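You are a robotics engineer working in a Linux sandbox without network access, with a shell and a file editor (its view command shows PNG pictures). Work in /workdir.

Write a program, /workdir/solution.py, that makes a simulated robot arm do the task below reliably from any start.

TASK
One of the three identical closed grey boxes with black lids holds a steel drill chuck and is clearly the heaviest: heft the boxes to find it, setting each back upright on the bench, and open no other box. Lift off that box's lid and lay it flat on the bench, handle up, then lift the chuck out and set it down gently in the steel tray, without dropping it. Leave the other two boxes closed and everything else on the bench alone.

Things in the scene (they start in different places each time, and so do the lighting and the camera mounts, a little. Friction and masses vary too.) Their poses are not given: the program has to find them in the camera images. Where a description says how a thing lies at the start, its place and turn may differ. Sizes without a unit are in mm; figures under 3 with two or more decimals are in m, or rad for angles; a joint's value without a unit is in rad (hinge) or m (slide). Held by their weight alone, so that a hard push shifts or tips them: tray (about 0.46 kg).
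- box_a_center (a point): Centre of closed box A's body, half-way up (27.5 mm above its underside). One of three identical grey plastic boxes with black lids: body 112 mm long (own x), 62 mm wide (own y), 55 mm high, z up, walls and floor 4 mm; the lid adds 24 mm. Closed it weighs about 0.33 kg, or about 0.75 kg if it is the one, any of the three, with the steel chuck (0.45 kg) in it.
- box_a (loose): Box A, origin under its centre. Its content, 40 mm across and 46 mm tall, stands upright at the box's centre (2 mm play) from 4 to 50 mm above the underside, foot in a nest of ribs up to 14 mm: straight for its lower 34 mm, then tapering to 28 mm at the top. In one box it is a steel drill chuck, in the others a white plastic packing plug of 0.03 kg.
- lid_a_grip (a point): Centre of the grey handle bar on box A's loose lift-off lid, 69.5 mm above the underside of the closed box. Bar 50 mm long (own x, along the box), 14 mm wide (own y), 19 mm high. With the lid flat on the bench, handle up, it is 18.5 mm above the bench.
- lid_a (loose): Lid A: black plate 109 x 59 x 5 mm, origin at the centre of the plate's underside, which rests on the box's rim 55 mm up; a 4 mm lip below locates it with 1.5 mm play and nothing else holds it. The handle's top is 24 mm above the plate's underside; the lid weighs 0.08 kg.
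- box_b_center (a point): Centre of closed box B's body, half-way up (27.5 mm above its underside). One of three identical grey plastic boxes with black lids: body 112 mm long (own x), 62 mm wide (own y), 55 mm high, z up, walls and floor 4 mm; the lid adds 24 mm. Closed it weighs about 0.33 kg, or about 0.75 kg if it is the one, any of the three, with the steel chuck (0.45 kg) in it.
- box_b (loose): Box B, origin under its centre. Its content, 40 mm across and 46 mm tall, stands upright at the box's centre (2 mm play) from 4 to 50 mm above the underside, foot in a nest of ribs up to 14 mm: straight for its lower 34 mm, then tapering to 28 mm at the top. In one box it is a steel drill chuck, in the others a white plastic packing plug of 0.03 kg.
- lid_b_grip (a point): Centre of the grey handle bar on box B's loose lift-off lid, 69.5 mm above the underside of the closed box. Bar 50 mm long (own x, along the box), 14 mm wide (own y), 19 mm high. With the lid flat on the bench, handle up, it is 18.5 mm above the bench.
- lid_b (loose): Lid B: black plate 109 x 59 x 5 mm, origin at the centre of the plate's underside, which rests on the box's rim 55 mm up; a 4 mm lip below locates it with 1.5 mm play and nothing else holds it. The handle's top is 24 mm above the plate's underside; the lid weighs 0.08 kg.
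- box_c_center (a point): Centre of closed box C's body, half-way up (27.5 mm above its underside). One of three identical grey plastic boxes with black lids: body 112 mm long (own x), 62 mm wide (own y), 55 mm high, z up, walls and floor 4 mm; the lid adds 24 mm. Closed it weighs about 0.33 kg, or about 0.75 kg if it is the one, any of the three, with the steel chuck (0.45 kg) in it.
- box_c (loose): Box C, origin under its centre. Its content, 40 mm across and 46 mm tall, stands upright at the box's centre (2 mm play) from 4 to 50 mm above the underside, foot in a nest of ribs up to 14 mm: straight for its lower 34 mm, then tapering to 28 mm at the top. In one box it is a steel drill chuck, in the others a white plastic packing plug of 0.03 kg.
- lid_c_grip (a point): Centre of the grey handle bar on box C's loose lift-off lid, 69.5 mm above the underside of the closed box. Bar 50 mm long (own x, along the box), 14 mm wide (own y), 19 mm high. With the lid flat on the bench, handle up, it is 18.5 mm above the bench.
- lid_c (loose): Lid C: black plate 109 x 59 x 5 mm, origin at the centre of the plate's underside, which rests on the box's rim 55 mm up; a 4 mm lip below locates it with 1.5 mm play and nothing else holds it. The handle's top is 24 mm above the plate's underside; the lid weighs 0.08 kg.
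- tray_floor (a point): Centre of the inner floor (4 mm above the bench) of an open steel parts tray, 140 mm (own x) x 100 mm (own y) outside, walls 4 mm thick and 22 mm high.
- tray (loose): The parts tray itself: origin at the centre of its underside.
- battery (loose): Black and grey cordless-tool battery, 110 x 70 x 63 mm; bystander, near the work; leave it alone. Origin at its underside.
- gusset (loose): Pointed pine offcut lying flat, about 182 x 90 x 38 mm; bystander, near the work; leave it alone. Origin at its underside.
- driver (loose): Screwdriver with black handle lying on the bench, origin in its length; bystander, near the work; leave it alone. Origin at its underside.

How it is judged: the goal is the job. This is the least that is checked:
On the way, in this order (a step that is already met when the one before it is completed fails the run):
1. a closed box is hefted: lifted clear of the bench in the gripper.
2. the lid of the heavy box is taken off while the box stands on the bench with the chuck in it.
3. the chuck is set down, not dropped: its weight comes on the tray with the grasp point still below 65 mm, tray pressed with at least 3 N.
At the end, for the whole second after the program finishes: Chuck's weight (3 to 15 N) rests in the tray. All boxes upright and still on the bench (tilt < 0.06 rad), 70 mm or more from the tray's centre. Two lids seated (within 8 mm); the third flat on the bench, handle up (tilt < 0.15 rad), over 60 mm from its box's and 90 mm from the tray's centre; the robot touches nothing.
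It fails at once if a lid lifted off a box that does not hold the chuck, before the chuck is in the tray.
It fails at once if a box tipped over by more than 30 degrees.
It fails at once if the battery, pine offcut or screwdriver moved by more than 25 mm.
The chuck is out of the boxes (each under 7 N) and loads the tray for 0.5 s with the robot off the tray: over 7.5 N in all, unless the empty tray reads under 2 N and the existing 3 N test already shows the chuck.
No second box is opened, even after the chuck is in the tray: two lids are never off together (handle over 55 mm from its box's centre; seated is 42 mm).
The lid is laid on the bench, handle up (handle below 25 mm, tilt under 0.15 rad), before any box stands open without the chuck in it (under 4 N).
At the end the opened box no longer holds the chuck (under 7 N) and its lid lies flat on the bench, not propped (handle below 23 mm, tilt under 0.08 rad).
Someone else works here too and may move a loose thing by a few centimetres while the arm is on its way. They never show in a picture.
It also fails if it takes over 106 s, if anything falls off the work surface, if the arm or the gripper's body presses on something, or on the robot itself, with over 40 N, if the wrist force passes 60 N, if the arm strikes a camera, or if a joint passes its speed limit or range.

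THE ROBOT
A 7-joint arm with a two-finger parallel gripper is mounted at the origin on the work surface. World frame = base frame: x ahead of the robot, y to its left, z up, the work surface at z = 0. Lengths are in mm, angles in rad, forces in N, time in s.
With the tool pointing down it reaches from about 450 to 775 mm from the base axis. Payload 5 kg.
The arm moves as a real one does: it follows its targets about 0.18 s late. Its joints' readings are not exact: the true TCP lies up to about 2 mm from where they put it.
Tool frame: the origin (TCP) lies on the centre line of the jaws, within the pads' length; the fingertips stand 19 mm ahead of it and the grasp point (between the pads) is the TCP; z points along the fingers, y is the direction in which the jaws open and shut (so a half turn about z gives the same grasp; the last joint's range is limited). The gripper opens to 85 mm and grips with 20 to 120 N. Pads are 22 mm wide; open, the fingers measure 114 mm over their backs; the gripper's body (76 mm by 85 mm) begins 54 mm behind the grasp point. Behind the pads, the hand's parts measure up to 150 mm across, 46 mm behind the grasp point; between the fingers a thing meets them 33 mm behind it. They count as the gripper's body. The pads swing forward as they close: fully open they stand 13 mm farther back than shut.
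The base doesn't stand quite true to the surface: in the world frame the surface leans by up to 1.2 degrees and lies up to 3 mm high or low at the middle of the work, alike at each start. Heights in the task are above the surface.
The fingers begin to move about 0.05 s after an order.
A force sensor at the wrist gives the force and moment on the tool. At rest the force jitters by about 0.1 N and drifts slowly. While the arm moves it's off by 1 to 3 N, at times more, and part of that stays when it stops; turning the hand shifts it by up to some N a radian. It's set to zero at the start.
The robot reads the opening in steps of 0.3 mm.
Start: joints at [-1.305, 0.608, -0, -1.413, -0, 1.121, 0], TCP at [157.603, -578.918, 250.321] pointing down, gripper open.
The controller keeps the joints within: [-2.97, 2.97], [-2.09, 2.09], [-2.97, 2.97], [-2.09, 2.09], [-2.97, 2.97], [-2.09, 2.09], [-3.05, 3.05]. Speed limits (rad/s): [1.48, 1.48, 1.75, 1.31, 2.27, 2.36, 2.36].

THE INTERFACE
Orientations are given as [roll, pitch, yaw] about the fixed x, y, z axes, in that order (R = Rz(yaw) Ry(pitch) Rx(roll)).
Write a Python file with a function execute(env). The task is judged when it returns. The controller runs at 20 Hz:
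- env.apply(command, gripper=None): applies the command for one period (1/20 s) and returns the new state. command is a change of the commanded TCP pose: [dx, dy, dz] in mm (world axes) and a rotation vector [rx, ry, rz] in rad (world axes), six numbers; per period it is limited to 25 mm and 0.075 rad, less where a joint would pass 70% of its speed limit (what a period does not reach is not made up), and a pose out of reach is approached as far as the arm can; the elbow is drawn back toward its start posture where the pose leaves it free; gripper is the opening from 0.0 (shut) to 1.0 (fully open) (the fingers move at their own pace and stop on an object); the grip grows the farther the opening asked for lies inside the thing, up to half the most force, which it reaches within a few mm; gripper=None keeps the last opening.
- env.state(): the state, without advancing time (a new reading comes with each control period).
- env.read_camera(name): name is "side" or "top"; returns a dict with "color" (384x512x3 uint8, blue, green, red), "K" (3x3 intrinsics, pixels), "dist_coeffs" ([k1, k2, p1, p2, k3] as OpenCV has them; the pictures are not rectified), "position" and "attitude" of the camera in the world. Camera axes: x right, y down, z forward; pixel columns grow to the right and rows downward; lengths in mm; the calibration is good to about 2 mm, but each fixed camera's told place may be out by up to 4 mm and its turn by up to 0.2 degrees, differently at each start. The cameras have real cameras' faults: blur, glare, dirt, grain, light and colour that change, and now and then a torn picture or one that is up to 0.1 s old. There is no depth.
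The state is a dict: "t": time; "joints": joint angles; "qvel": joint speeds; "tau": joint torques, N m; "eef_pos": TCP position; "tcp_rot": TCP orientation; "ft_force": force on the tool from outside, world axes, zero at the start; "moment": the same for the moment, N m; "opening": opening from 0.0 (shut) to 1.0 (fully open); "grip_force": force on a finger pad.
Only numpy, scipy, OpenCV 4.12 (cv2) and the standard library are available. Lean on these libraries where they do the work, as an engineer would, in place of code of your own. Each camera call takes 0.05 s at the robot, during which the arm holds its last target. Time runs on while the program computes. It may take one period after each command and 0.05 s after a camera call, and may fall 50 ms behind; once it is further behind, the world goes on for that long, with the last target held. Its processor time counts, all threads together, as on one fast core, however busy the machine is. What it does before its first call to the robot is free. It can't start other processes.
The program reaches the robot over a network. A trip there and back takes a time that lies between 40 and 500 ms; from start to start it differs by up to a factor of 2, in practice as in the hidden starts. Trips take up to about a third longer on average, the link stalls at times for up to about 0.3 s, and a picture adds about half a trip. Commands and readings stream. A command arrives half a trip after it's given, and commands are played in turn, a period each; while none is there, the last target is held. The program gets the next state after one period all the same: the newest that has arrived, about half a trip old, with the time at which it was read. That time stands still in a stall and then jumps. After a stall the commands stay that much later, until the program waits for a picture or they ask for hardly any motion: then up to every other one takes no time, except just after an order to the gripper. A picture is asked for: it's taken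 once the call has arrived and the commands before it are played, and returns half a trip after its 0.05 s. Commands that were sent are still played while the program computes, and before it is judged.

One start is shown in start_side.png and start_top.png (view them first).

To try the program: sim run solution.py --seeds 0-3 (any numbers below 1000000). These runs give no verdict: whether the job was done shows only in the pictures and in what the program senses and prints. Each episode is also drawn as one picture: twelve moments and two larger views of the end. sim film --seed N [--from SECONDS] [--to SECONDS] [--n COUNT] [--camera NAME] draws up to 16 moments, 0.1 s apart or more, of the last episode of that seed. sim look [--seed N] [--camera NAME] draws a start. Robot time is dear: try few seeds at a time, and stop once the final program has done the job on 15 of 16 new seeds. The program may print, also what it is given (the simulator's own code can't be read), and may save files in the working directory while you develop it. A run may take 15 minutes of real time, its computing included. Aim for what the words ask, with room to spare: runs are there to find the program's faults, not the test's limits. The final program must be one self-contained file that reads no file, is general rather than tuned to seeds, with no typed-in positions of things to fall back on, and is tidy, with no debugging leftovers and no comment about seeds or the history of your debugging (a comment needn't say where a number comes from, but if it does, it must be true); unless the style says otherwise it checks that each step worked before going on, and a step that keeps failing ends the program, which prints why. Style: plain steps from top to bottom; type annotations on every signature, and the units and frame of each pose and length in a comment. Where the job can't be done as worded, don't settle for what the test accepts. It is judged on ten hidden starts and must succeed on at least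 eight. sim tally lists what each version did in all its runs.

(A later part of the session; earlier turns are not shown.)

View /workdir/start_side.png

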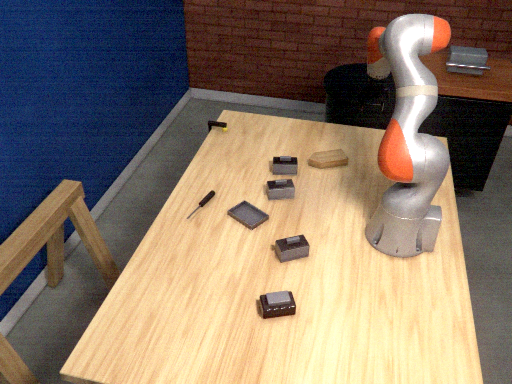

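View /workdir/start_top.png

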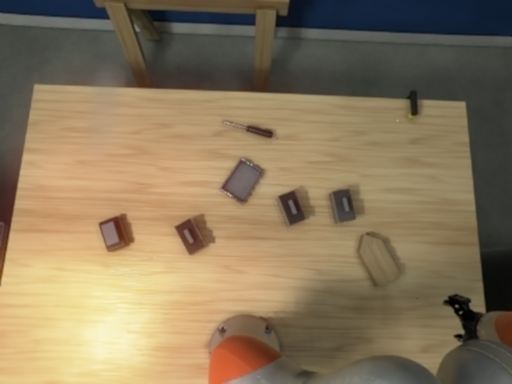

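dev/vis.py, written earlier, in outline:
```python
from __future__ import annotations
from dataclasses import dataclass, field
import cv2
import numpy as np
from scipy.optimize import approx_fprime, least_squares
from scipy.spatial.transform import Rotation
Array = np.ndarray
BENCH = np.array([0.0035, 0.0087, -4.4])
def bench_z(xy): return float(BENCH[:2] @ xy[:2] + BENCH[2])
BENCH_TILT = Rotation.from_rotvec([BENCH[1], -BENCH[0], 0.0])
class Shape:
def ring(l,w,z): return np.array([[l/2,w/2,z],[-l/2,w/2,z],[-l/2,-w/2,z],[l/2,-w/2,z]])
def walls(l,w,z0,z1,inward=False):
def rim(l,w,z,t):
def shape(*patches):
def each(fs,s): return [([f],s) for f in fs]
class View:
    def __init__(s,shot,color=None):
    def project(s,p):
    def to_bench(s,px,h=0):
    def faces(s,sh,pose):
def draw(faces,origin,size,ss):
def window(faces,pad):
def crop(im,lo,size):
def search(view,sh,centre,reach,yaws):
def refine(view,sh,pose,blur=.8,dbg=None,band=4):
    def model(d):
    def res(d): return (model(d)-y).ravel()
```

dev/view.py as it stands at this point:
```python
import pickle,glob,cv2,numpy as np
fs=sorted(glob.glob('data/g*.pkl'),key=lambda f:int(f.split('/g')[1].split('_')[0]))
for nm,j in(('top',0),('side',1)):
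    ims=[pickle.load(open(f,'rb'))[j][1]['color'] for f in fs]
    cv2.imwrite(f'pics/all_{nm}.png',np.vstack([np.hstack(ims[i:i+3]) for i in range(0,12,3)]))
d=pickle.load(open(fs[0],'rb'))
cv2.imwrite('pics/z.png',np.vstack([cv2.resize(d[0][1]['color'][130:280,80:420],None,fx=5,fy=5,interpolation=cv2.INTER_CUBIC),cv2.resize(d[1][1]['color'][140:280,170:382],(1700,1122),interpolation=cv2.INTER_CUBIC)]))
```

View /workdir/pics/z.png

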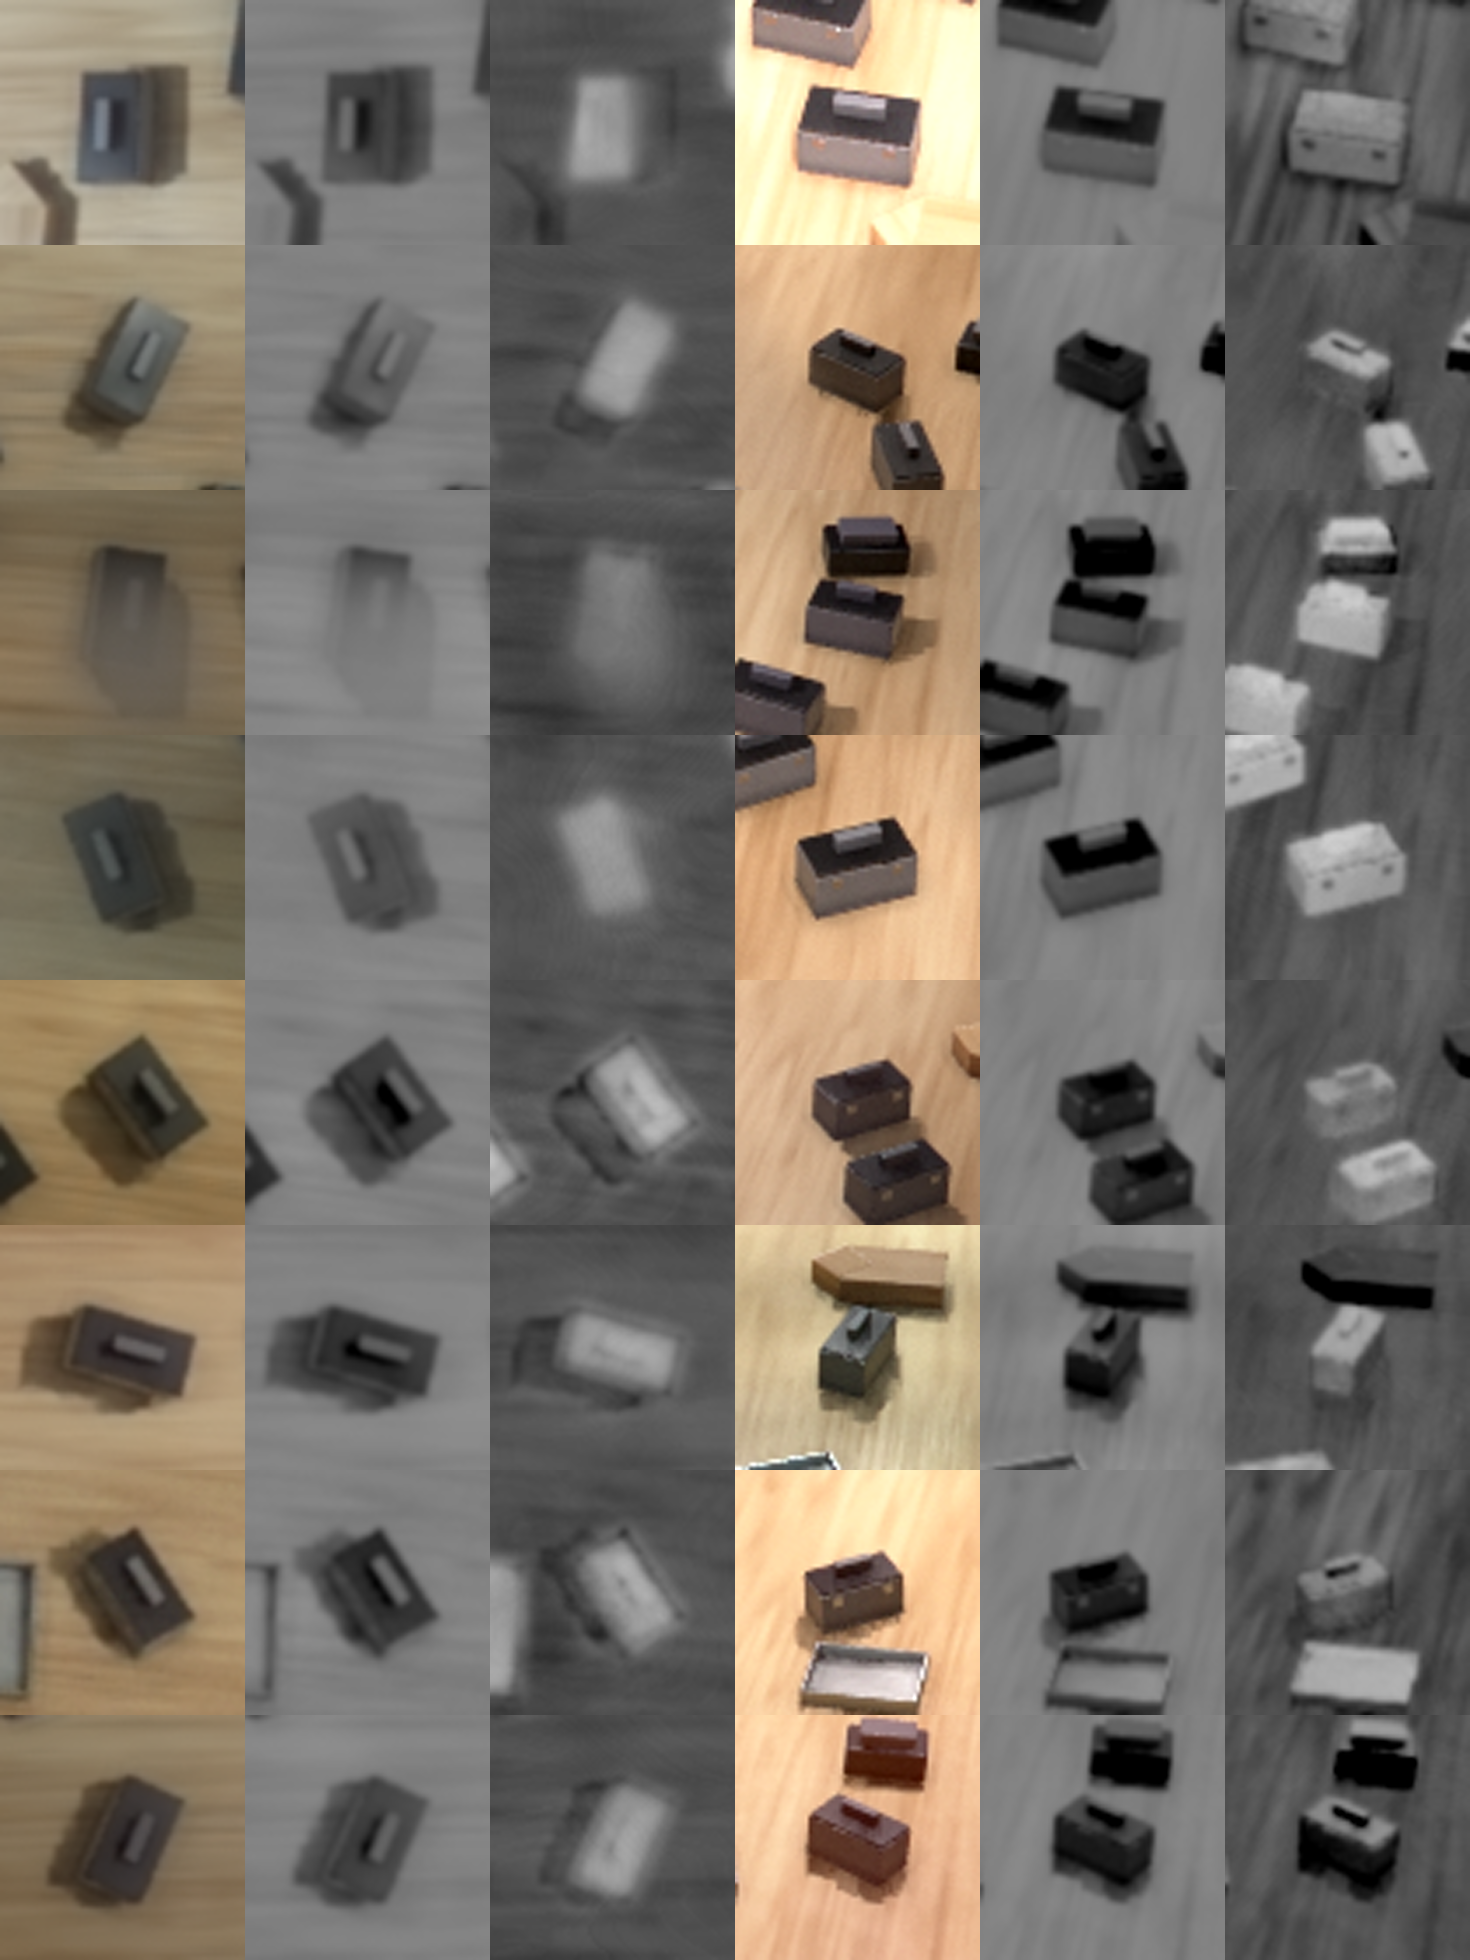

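```bash
cd /workdir; cat > dev/p2.py <<'E'
import pickle,numpy as np
np.set_printoptions(precision=3,suppress=True,linewidth=200)
L=pickle.load(open('data/probe.pkl','rb'))
idx=[i for i in range(1,len(L)) if L[i][0]=='press' and L[i-1][0]=='touch']
for k in idx:
    f=lambda key,a,b:np.mean([L[i][3][key] for i in range(k+a,k+b)],0)
    F=f('ft_force',12,19)-f('ft_force',-15,-5);M=f('moment',12,19)-f('moment',-15,-5);print(F,M,M[0]/F[1],-M[1]/F[0],np.std([L[i][3]['moment'] for i in range(k-30,k-5)],0))
mv=np.array([np.r_[s['ft_force'],s['moment']] for t,_,_,s in L if t=='move' and s['eef_pos'][2]>25]);print(np.abs(mv).max(0))
E
python3 dev/p2.py
cat > dev/t4.py <<'E'
import sys; sys.path.insert(0,'dev')
from vis import *
import pickle
res=pickle.load(open('data/res.pkl','rb'))
V=[]
for k,(u,v) in [(0,(313,155)),(1,(313,139)),(2,(326,147)),(7,(60,148)),(9,(45,116)),(10,(55,139)),(23,(60,126))]:
    d=pickle.load(open(res[k][0],'rb'))
    top=View(d[0][1],np.median([d[i][1]['color'] for i in (0,2,4)],0)); side=View(d[1][1],np.median([d[i][1]['color'] for i in (1,3,5)],0))
    p=search(top,BATTERY,top.to_bench((u+70,v+110),40),8,np.arange(12)*np.pi/12)[1]
    p=refine(top,BATTERY,p,.7)[0];V+=[(top,p,.7),(side,refine(side,BATTERY,search(side,BATTERY,p[:2],5,[p[2]])[1],.5)[0],.5)]
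def ev(l,w,h,dx=0):
    B=shape((walls(110,70,0,h),BLACK),([ring(110,70,h)],BLACK),(walls(l,w,h,63),GREY),([ring(l,w,63)],GREY))
    return np.mean([refine(v,B,p,b)[1] for v,p,b in V])
for a in [(75,50,45),(70,50,45),(80,50,45),(85,50,45),(80,45,45),(80,55,45),(80,50,40),(80,50,50)]: print(a,ev(*a).round(4))
E
OPENBLAS_NUM_THREADS=1 python3 dev/t4.py
```

```text
[-3.4    9.189 33.836] [ 2.187  0.732 -0.002] 0.23795808234042104 0.2153785335918544 [0.003 0.003 0.004]
[-11.079   6.061  52.911] [1.375 2.463 0.002] 0.22679758911634224 0.2223214041872961 [0.003 0.003 0.004]
[-11.2    -0.148  50.929] [ 0.06   2.392 -0.01 ] -0.4085075599206494 0.2135424453718594 [0.002 0.002 0.004]
[-8.1   -1.576 19.699] [-0.344  1.778  0.002] 0.21831399560068487 0.2195305833048147 [0.004 0.004 0.004]
[-7.026 -5.784 22.925] [-1.207  1.563 -0.003] 0.2086546842763771 0.22254379601635732 [0.003 0.005 0.005]
[ -2.536 -10.419  34.38 ] [-2.172  0.557 -0.007] 0.20847723630161563 0.21948166414993797 [0.004 0.004 0.004]
[2.127 3.373 1.73  0.031 0.038 0.031]
(75, 50, 45) 0.8963
(70, 50, 45) 0.8924
(80, 50, 45) 0.8843
(85, 50, 45) 0.8629
(80, 45, 45) 0.8945
(80, 55, 45) 0.8655
(80, 50, 40) 0.8939
(80, 50, 50) 0.8658
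```

```bash
cd /workdir; cat > solution.py <<'E'
"""Heft three boxes, open the heaviest and set its drill chuck down in the tray.

Units: mm, rad, s, N. Positions are in the world (robot base) frame. A "pose" is
[x, y, yaw] of a thing standing on the bench; a "height" is measured above the bench.

Things are found by fitting their known shapes to both cameras' pictures. The arm hides
them from the top camera once it is over them, so the side camera checks for a shift just
before each approach. The arm is stiff, so whatever it sets down creeps the last mm.
"""
from __future__ import annotations

from dataclasses import dataclass
from typing import Any

import cv2
import numpy as np
from scipy.optimize import least_squares
from scipy.spatial.transform import Rotation

Array = np.ndarray

# The bench in the world frame, measured by touch: z = slope . (x, y) + offset (mm).
BENCH_SLOPE = np.array([0.0036, 0.0085])
BENCH_OFFSET = -4.5
BENCH_TILT = Rotation.from_rotvec([BENCH_SLOPE[1], -BENCH_SLOPE[0], 0.0]).as_matrix()

# Heights of the TCP above the bench (mm).
TRAVEL_HEIGHT = 140.0  # a carried lid or chuck clears the handles
CLEAR_VIEW_HEIGHT = 230.0  # the hand hides nothing on the bench from the side camera
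CHECK_HEIGHT = 108.0  # the fingertips just clear the handles
BOX_GRIP_HEIGHT = 53.0
LID_GRIP_HEIGHT = 83.0
CHUCK_GRIP_HEIGHT = 40.0
LID_SEAT = 51.0  # mm by which a lid on its box is higher than a lid on the bench
HEFT_LIFT = 20.0  # mm

# Widths between the pads (mm).
FULL_OPENING = 85.0
BOX_WIDTH = 62.0
HANDLE_WIDTH = 14.0
CHUCK_WIDTH = 40.0
HANDLE_OPENING = 50.0
CHUCK_OPENING = 58.0  # clears both the chuck and the box's end walls

# Nominal weights (N).
LID_WEIGHT = 0.8
CHUCK_WEIGHT = 4.4

PERIOD = 0.05  # s
SENSOR_TO_BOX = 225.0  # mm along the tool from the wrist sensor to a held box's centre
ATTEMPTS = 3


class StepFailed(Exception):
    """A step did not work; the message says why."""


def bench_z(xy: Array) -> float:
    """World z (mm) of the bench at world x, y (mm)."""
    return float(BENCH_SLOPE @ xy[:2] + BENCH_OFFSET)


def wrap_half_turn(angle: float) -> float:
    """The angle (rad) of a half-turn symmetric thing, brought within a quarter turn of 0."""
    return (angle + np.pi / 2) % np.pi - np.pi / 2


def pose_change(new: Array, old: Array) -> Array:
    """new - old as [mm, mm, rad], for half-turn symmetric things."""
    return np.append(new[:2] - old[:2], wrap_half_turn(new[2] - old[2]))


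def distance(a: Array, b: Array) -> float:
    """Distance (mm) along the bench between two poses or points."""
    return float(np.linalg.norm(a[:2] - b[:2]))


# ---------------------------------------------------------------------------- shapes

# Rough looks against the wood: (log brightness, log blueness).
BLACK, WALL, GREY, STEEL = (-1.3, 0.4), (-0.9, 0.1), (-0.7, 0.4), (-0.25, 0.45)
Patch = tuple[list[Array], tuple[float, float]]  # quads of one colour, and their look


class Shape:
    """Flat quads in a thing's own frame (mm, origin under its centre), drawn in order."""

    def __init__(self, *patches: Patch) -> None:
        self.quads = np.array([quad for quads, _ in patches for quad in quads])
        self.normals = np.cross(self.quads[:, 1] - self.quads[:, 0], self.quads[:, 2] - self.quads[:, 1])
        self.labels = np.array([i + 1 for i, (quads, _) in enumerate(patches) for _ in quads])
        self.looks = np.float32([(0.0, 0.0)] + [look for _, look in patches])  # label 0 is the bench


def plate(length: float, width: float, z: float) -> list[Array]:
    """A level rectangle (mm), facing up."""
    return [np.array([[sx * length / 2, sy * width / 2, z] for sx, sy in ((1, 1), (-1, 1), (-1, -1), (1, -1))])]


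def band(first: list[Array], second: list[Array]) -> list[Array]:
    """The four quads that join two plates."""
    a, b = first[0], second[0]
    return [np.array([a[i - 1], a[i], b[i], b[i - 1]]) for i in range(4)]


def walls(length: float, width: float, z_from: float, z_to: float) -> list[Array]:
    """Four upright walls (mm): facing out if given bottom to top, else facing in."""
    return band(plate(length, width, z_from), plate(length, width, z_to))


def separately(quads: list[Array], look: tuple[float, float]) -> list[Patch]:
    """One patch per quad, as each catches the light differently."""
    return [([quad], look) for quad in quads]


def vessel(length: float, width: float, height: float, floor: tuple[float, float], *content: Patch) -> Shape:
    """An open container (outside sizes, mm) with walls and floor of 4 mm."""
    return Shape(
        (plate(length - 8, width - 8, 4), floor),
        *separately(walls(length - 8, width - 8, height, 4), GREY),
        *content,
        (band(plate(length, width, height), plate(length - 8, width - 8, height)), GREY),
        *separately(walls(length, width, 0, height), WALL),
    )


CLOSED_BOX = Shape(
    *separately(walls(112, 62, 0, 55), WALL),
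    (plate(112, 62, 55), GREY),
    (walls(109, 59, 55, 60) + plate(109, 59, 60), BLACK),
    (walls(50, 14, 60, 79), BLACK),
    (plate(50, 14, 79), GREY),
)
OPEN_BOX = vessel(112, 62, 55, GREY, (walls(32, 32, 4, 50) + plate(32, 32, 50), GREY))
TRAY = vessel(140, 100, 22, STEEL)
BATTERY = Shape(
    (walls(110, 70, 0, 43), (BLACK[0], WALL[1])),
    (plate(110, 70, 43), BLACK),
    (walls(74, 47, 43, 63), GREY),
    (plate(74, 47, 63), GREY),
)


def hand_outline(opening: float, height: float, reach: float) -> Shape:
    """Blocks around the hand, its TCP at a height (mm), and a load reaching below the TCP (mm)."""
    finger = np.array(walls(28, 20, height - 20, height + 25))
    side = np.array([0.0, opening / 2 + 8, 0.0])
    quads = [*(finger + side), *(finger - side)]
    quads += walls(44, opening + 65, height + 20, height + 70) + walls(90, 100, height + 50, height + 250)
    if reach:
        quads += walls(44, 44, height - reach, height + 20)
    return Shape((quads, BLACK))


# ---------------------------------------------------------------------------- vision

Faces = tuple[Array, Array]  # visible quads (pixels) and their labels


def draw(faces: Faces, corner: Array, size: Array, zoom: int) -> Array:
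    """Label image of the window with the given corner and size (pixels), zoom times finer."""
    canvas = np.zeros((size[1] * zoom, size[0] * zoom), np.uint8)
    sixteenths = np.round(((faces[0] - corner + 0.5) * zoom - 0.5) * 16).astype(np.int32)
    for quad, label in zip(sixteenths, faces[1]):
        cv2.fillConvexPoly(canvas, quad, int(label), cv2.LINE_8, 4)
    return canvas


def window(faces: Faces, margin: int) -> tuple[Array, Array]:
    """Corner and size (pixels) of a window around the faces."""
    points = faces[0].reshape(-1, 2)
    corner = np.floor(points.min(0)).astype(int) - margin
    return corner, np.ceil(points.max(0)).astype(int) + margin + 1 - corner


def crop(image: Array, corner: Array, size: Array) -> Array:
    """A window of the image, zero where it leaves the image."""
    shift = np.float32([[1, 0, -corner[0]], [0, 1, -corner[1]]])
    return cv2.warpAffine(image, shift, size.tolist(), flags=cv2.INTER_NEAREST)


class View:
    """One camera's picture (the median of several, if given) and its calibration."""

    def __init__(self, name: str, shots: list[dict[str, Any]]) -> None:
        shot = shots[0]
        self.K, self.distortion, self.position = shot["K"], shot["dist_coeffs"], shot["position"]
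        self.rotation = Rotation.from_euler("xyz", shot["attitude"]).as_matrix()
        self.blur = 0.7 if name == "top" else 0.5  # pixels
        # From above, lids glare and shadows look like lids, so colour counts for more there.
        self.emphasis = np.float32([0.3, 1.0] if name == "top" else [1.0, 1.0])
        image = np.median([s["color"] for s in shots], axis=0).astype(np.float32)
        wood = cv2.medianBlur(image.astype(np.uint8), 61).astype(np.float32)
        ratio = np.log((cv2.GaussianBlur(image, (0, 0), 0.7) + 12) / (wood + 12))
        self.contrast = np.dstack([ratio.mean(2), ratio[..., 0] - ratio[..., 2]])
        scaled = image / (wood + 12)
        self.colour = np.dstack([scaled.mean(2), 1.5 * (scaled[..., 0] - scaled[..., 2])])
        self.visible = np.ones(image.shape[:2], np.uint8)

    def project(self, points: Array) -> Array:
        """Pixels of world points (mm)."""
        local = (points.reshape(-1, 3) - self.position) @ self.rotation
        pixels = cv2.projectPoints(local, np.zeros(3), np.zeros(3), self.K, self.distortion)[0]
        return pixels.reshape(*points.shape[:-1], 2)

    def back_project(self, pixel: Array, height: float) -> Array:
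        """World x, y (mm) at which a pixel's ray is at a height (mm) above the bench."""
        flat = cv2.undistortPoints(np.array([[pixel]], float), self.K, self.distortion)[0, 0]
        ray = self.rotation @ np.append(flat, 1.0)
        depth = (bench_z(self.position) + height - self.position[2]) / (ray[2] - BENCH_SLOPE @ ray[:2])
        return (self.position + depth * ray)[:2]

    def faces(self, shape: Shape, pose: Array) -> Faces:
        """The shape's quads that face the camera when it stands at the pose."""
        cos, sin = np.cos(pose[2]), np.sin(pose[2])
        turn = BENCH_TILT @ np.array([[cos, -sin, 0], [sin, cos, 0], [0, 0, 1]])
        quads = shape.quads @ turn.T + [pose[0], pose[1], bench_z(pose)]
        facing = np.sum(shape.normals @ turn.T * (self.position - quads[:, 0]), axis=1) > 0
        return self.project(quads[facing]), shape.labels[facing]

    def ignore(self, others: list[tuple[Shape, Array]]) -> None:
        """Leave out of later fits the pixels that these shapes cover at their poses."""
        covered = np.zeros_like(self.visible)
        for shape, pose in others:
            covered |= draw(self.faces(shape, pose), np.zeros(2), np.array(covered.shape[::-1]), 1)
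        self.visible = np.uint8(cv2.dilate(covered, np.ones((3, 3), np.uint8)) == 0)

    def search(self, shape: Shape, centre: Array, reach: int, yaws: Array) -> tuple[Array, float]:
        """Best rough pose within reach (pixels) of a world x, y (mm), and its correlation."""
        height = shape.quads[..., 2].max() / 2
        pixel = self.project(np.array([[centre[0], centre[1], bench_z(centre) + height]]))[0]
        matches = []
        for yaw in yaws:
            faces = self.faces(shape, np.append(centre[:2], yaw))
            corner, size = window(faces, 4)
            looks = (shape.looks * self.emphasis)[draw(faces, corner, size, 1)]
            area = (corner - reach, size + 2 * reach)
            scene = crop(self.contrast, *area) * self.emphasis * crop(self.visible, *area)[..., None]
            scores = cv2.matchTemplate(scene, cv2.GaussianBlur(looks, (0, 0), 1.0), cv2.TM_CCOEFF_NORMED)
            _, score, _, offset = cv2.minMaxLoc(scores)
            matches.append((score, offset, yaw))
        score, offset, yaw = max(matches)
        return np.append(self.back_project(pixel + offset - reach, height), yaw), score

    def refine(self, shape: Shape, pose: Array) -> tuple[Array, float]:
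        """Fit the pose to the picture; also returns the share of the picture's variance explained.

        Each patch's colour is free, and so is the bench's in twelve sectors around the
        thing, which takes up shadows.
        """
        zoom, count, unit = 4, len(shape.looks), np.array([1.0, 1.0, 0.02])  # unit: mm, mm, rad
        faces = self.faces(shape, pose)
        corner, size = window(faces, 6)
        gap = cv2.distanceTransform(np.uint8(draw(faces, corner, size, 1) == 0), cv2.DIST_L2, 3)
        used = (gap <= 4) & (crop(self.visible, corner, size) > 0)
        if used.sum() < 150:
            return pose, 0.0
        seen = crop(self.colour, corner, size)[used]
        rows, columns = np.nonzero(used)
        bearing = np.arctan2(rows / size[1] - 0.5, columns / size[0] - 0.5) * 6 / np.pi
        sectors = np.maximum(0, 1 - np.abs((bearing[:, None] - np.arange(12) + 6) % 12 - 6))
        bins = (np.arange(size[1] * zoom)[:, None] // zoom * size[0] + np.arange(size[0] * zoom) // zoom) * count

        def residual(step: Array) -> Array:
            labels = draw(self.faces(shape, pose + step * unit), corner, size, zoom)
            cover = np.bincount((bins + labels).ravel(), minlength=size.prod() * count) / zoom**2
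            cover = cv2.GaussianBlur(np.float32(cover).reshape(size[1], size[0], count), (0, 0), self.blur)[used]
            basis = np.hstack([cover[:, 1:], cover[:, :1] * sectors])
            colours = np.linalg.solve(basis.T @ basis + 1e-3 * np.eye(basis.shape[1]), basis.T @ seen)
            return (basis @ colours - seen).ravel()

        def jacobian(step: Array) -> Array:
            return np.stack([(residual(step + e) - residual(step - e)) / 2 for e in np.eye(3)], axis=1)

        variance = seen.var(0).mean() + 1e-6
        fit = least_squares(
            residual, np.zeros(3), jacobian, loss="soft_l1", f_scale=0.25 * variance**0.5,
            x_scale=5.0, ftol=1e-3, max_nfev=8,
        )
        return pose + fit.x * unit, float(1 - np.mean(fit.fun**2) / variance)

    def locate(self, shape: Shape, guess: Array, reach: int, turn: float) -> tuple[Array, float]:
        """Best fit, and its quality, within about reach (pixels) and turn (rad) of a guessed pose."""
        yaws = guess[2] + np.arange(-turn, turn + 0.01, 0.25)
        starts = (guess, self.search(shape, guess, reach, yaws)[0])
        fits = [self.refine(shape, self.refine(shape, start)[0]) for start in starts]
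        return max(fits, key=lambda fit: fit[1])


@dataclass(eq=False)
class Thing:
    """Something on the bench."""

    shape: Shape
    pose: Array  # best estimate in the world frame
    side_pose: Array  # where the side camera, with its own calibration error, last put it
    side_quality: float
    top_quality: float


def candidates(top: View, shape: Shape, count: int, taken: list[Array]) -> list[Array]:
    """The best few distinct rough poses of a shape within the arm's work area."""
    tiles = [np.array([x, y]) for x in range(350, 800, 140) for y in range(-560, 561, 140)]
    yaws = np.arange(10) * np.pi / 10
    matches = [top.search(shape, tile, 22, yaws) for tile in tiles if 380 < np.hypot(*tile) < 850]
    found: list[Array] = []
    for pose, _ in sorted(matches, key=lambda match: -match[1]):
        if all(distance(pose, other) > 80 for other in found + taken):
            found.append(pose)
    return found[:count]


def fit_both(top: View, side: View, shape: Shape, guess: Array) -> Thing:
    """Fit a shape near a rough pose in both views; the pose is the top camera's."""
    top_pose, _ = top.refine(shape, guess)
    side_pose, side_quality = side.locate(shape, top_pose, 6, 0.5)
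    top_pose, top_quality = max(top.refine(shape, top_pose), top.refine(shape, side_pose), key=lambda fit: fit[1])
    return Thing(shape, top_pose, side_pose, side_quality, top_quality)


def quality(thing: Thing) -> float:
    """How well a thing fits both views, up to 1."""
    return (thing.side_quality + thing.top_quality) / 2


def find_things(top: View, side: View) -> tuple[list[Thing], Thing, Thing]:
    """The three boxes, the tray and the battery, which could pass for a box."""
    tray = max((fit_both(top, side, TRAY, pose) for pose in candidates(top, TRAY, 1, [])), key=quality)
    guesses = candidates(top, CLOSED_BOX, 5, [tray.pose])
    as_box = [fit_both(top, side, CLOSED_BOX, pose) for pose in guesses]
    as_battery = [fit_both(top, side, BATTERY, pose) for pose in guesses]
    index = int(np.argmax([2 * quality(battery) - quality(box) for battery, box in zip(as_battery, as_box)]))
    battery = as_battery[index]
    boxes = sorted(as_box[:index] + as_box[index + 1:], key=quality)[-3:]
    return boxes, tray, battery
E
cat > dev/t5.py <<'E'
import sys; sys.path.insert(0,'.')
from solution import *
import pickle,glob,time
cv2.setNumThreads(1)
np.set_printoptions(precision=2,suppress=True,linewidth=200)
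fs=sorted(glob.glob('data/g*.pkl'),key=lambda f:(int(f.split('/g')[1].split('_')[0]),f))
ims=[];E=[]
for k,f in enumerate(fs):
    d=pickle.load(open(f,'rb')); t=time.process_time()
    top=View('top',[d[i][1] for i in (0,2,4)]); side=View('side',[d[i][1] for i in (1,3,5)])
    boxes,tray,bat=find_things(top,side)
    D=np.array([pose_change(b.side_pose,b.pose) for b in boxes+[tray]])*[1,1,57]
    m=np.median(D[:3],0)*[1,1,0]
    print(k,round(time.process_time()-t,1),np.array([[b.top_quality,b.side_quality] for b in boxes+[tray,bat]]).ravel(),m[:2].round(0),(D-m).round(0).ravel())
    E.append(D-m)
    im=d[0][1]['color'].copy()
    for b,c in [(b,(0,0,255)) for b in boxes]+[(tray,(0,255,0)),(bat,(255,0,0))]:
        cv2.polylines(im,[cv2.convexHull(top.faces(b.shape,b.pose)[0].reshape(-1,2).round().astype(np.int32))],True,c)
    cv2.putText(im,str(k),(80,130),0,.6,(255,0,0),2)
    ims.append(im[110:310,70:450])
E=np.abs(E);print(E.mean(0))
cv2.imwrite('pics/z.png',np.vstack([np.hstack(ims[i:i+4]) for i in range(0,36,4)]))
E
OPENBLAS_NUM_THREADS=1 python3 dev/t5.py
```

View /workdir/pics/z.png

```text
0 1.8 [0.95 0.94 0.95 0.95 0.96 0.95 0.85 0.89 0.95 0.89] [-1.  7.] [ 0.  1. -1.  0.  0.  1. -1. -0. -0.  1.  1. -2.]
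1 1.7 [0.95 0.89 0.95 0.91 0.95 0.94 0.87 0.93 0.94 0.91] [ 1. -3.] [ 0. -3.  0. -1.  0. -1.  0.  0.  0. -7.  3. -1.]
2 1.7 [0.92 0.94 0.93 0.94 0.94 0.96 0.82 0.95 0.91 0.9 ] [2. 2.] [ 0.  0. -0. -0.  1. -0.  1. -1. -1.  1.  0.  0.]
3 1.7 [0.91 0.89 0.94 0.89 0.95 0.91 0.89 0.93 0.94 0.89] [3. 3.] [-1.  0. -1.  0.  0. -1.  2. -2. -0. -3.  3.  1.]
4 1.7 [0.94 0.84 0.95 0.86 0.95 0.92 0.86 0.85 0.93 0.89] [0. 3.] [ 0.  0.  1. -1.  0.  0.  2. -0. -1. -4.  4.  1.]
5 1.7 [0.93 0.9  0.95 0.92 0.94 0.94 0.85 0.76 0.95 0.91] [4. 0.] [-2.  0.  0.  0. -3.  0.  0.  2.  1.  1.  1. -3.]
6 1.8 [0.92 0.92 0.94 0.92 0.94 0.93 0.89 0.84 0.93 0.88] [ 2. -1.] [ 0.  3. -0. -0.  0.  1.  0. -1.  1. -2. -0.  0.]
7 1.7 [0.95 0.93 0.94 0.94 0.95 0.94 0.86 0.78 0.95 0.92] [-1. -6.] [ 0.  1.  1.  0. -1.  1. -1.  0.  1.  1.  0. -1.]
8 1.7 [0.94 0.94 0.96 0.93 0.94 0.95 0.89 0.88 0.89 0.84] [-3. 14.] [-2. -2.  0.  0.  0. -0.  0.  2.  0. -2.  2. -1.]
9 1.8 [0.94 0.88 0.95 0.89 0.95 0.91 0.89 0.89 0.94 0.9 ] [5. 1.] [-0. -1. -2.  1.  3. -1.  0.  0.  1.  2.  3. -0.]
10 1.9 [0.94 0.89 0.94 0.9  0.96 0.9  0.89 0.94 0.9  0.92] [8. 4.] [ 0.  0.  1.  0.  1. -0. -0. -0. -0. -7.  2.  0.]
11 1.9 [0.92 0.89 0.88 0.94 0.93 0.96 0.87 0.91 0.9  0.9 ] [13.  0.] [ 1. -1.  0.  0.  1.  0. -1.  0.  0.  0.  3.  0.]
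12 1.8 [0.89 0.94 0.91 0.94 0.94 0.93 0.88 0.91 0.89 0.93] [-1.  1.] [-2.  0. -2.  1. -0. -0.  0.  1.  1.  1. -0.  0.]
13 2.0 [0.92 0.78 0.95 0.85 0.95 0.89 0.86 0.89 0.91 0.89] [ 6. -6.] [ 0.  2. -2. -1.  0. -0.  0. -2.  1.  1. -2. -0.]
14 1.9 [0.95 0.91 0.93 0.93 0.94 0.93 0.85 0.88 0.93 0.87] [ 7. -2.] [-0.  0.  0.  0. -1. -2.  0.  0. -0. -1. -2. -2.]
15 1.8 [0.92 0.81 0.91 0.9  0.94 0.92 0.9  0.88 0.92 0.91] [-8. -1.] [ 0. -2.  0. -0.  0.  0.  0.  0.  1.  2.  2. -1.]
16 1.9 [0.95 0.89 0.95 0.89 0.95 0.94 0.88 0.83 0.86 0.9 ] [ 3. -4.] [-0. -1.  0.  0.  0.  0.  1.  1. -0. -0. -1. -1.]
17 1.9 [0.96 0.87 0.96 0.91 0.94 0.95 0.88 0.86 0.94 0.85] [-2.  7.] [-0. -1. -0.  1.  0. -0.  0.  0.  0.  1. -0. -1.]
18 2.0 [0.93 0.74 0.95 0.84 0.93 0.91 0.9  0.87 0.91 0.89] [ 7. -1.] [-1.  0.  0.  0. -0. -1.  1.  3. -1. -1. -0. -1.]
19 1.9 [0.93 0.92 0.95 0.92 0.96 0.95 0.9  0.9  0.87 0.91] [ 5. -6.] [-1. -2. -1.  0.  0.  1.  1.  2.  1.  1. -1. -0.]
20 2.0 [0.59 0.88 0.89 0.93 0.93 0.93 0.88 0.89 0.94 0.84] [1. 2.] [-3. -2.  0.  0.  0. -1.  0.  0.  0.  3.  1. -1.]
21 2.1 [0.93 0.91 0.92 0.94 0.95 0.94 0.87 0.89 0.93 0.87] [-10.  -1.] [ 0.  2. -1. -0. -0.  0.  0.  0. -1.  4.  4.  1.]
22 1.9 [0.95 0.95 0.96 0.95 0.95 0.97 0.88 0.91 0.94 0.92] [5. 2.] [ 0.  0.  0. -0.  0.  1.  2. -0.  0. -5.  1. -1.]
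23 2.2 [0.92 0.92 0.93 0.93 0.94 0.96 0.9  0.92 0.93 0.88] [-0.  6.] [-1.  0.  0.  0.  1.  0.  1. -3. -0.  2. -3. -1.]
24 2.1 [0.89 0.94 0.94 0.92 0.94 0.94 0.91 0.83 0.84 0.91] [ 7. -8.] [-0.  2.  1.  0. -3. -2.  2.  0. -0.  1.  8. -1.]
25 2.1 [0.95 0.89 0.94 0.94 0.94 0.94 0.88 0.87 0.94 0.88] [-7.  6.] [ 0. -0.  0.  0.  0.  1. -1.  0.  1.  1.  2. -0.]
26 2.2 [0.92 0.9  0.94 0.9  0.95 0.91 0.92 0.9  0.92 0.92] [ 6. -3.] [-0.  0. -1.  0.  2. -1.  2. -2. -0. -6.  4. -0.]
27 2.1 [0.91 0.9  0.92 0.92 0.93 0.93 0.93 0.84 0.91 0.91] [2. 3.] [ 0. -1. -0. -1.  0. -1.  2.  1. -2. -0. -1. -2.]
28 1.9 [0.95 0.89 0.92 0.93 0.94 0.93 0.87 0.8  0.93 0.92] [-1.  3.] [ 1.  0. -2.  0. -0.  1. -1.  1. -1.  2. -2.  1.]
29 2.1 [0.94 0.91 0.94 0.94 0.94 0.94 0.89 0.91 0.89 0.89] [12.  1.] [-1. -2. -0.  0.  2. -2.  0.  0.  2.  1. -5. -0.]
30 2.2 [0.93 0.87 0.92 0.92 0.92 0.93 0.89 0.93 0.93 0.9 ] [-5.  9.] [ 0. -0. -1. -1.  0. -1.  1.  0. -0.  4.  1. -0.]
31 2.1 [0.95 0.9  0.93 0.92 0.95 0.92 0.86 0.85 0.91 0.9 ] [-6. -7.] [-0.  0. -1.  0.  2. -0.  0. -0. -1.  1.  4.  1.]
32 2.0 [0.93 0.93 0.96 0.9  0.93 0.94 0.81 0.88 0.93 0.89] [2. 1.] [ 1. -0.  0. -0.  0.  0.  0.  0.  0. -1.  1.  1.]
33 2.0 [0.95 0.88 0.95 0.9  0.95 0.95 0.9  0.93 0.93 0.91] [-4.  6.] [ 1.  0. -1.  0.  0. -0. -0. -0. -1. -2. -2. -0.]
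34 2.0 [0.92 0.91 0.91 0.92 0.9  0.94 0.85 0.92 0.92 0.89] [-6.  2.] [ 0. -1.  2.  0.  2.  0. -0.  0.  2.  5. -4. -0.]
35 1.9 [0.94 0.89 0.94 0.94 0.94 0.94 0.87 0.9  0.93 0.9 ] [-4.  4.] [ 0. -0. -0.  0.  2. -0. -1.  0.  0.  0. -0. -0.]
[[0.56 0.88 0.79]
 [0.22 0.7  0.6 ]
 [0.74 0.73 0.57]
 [2.03 2.05 0.76]]
```

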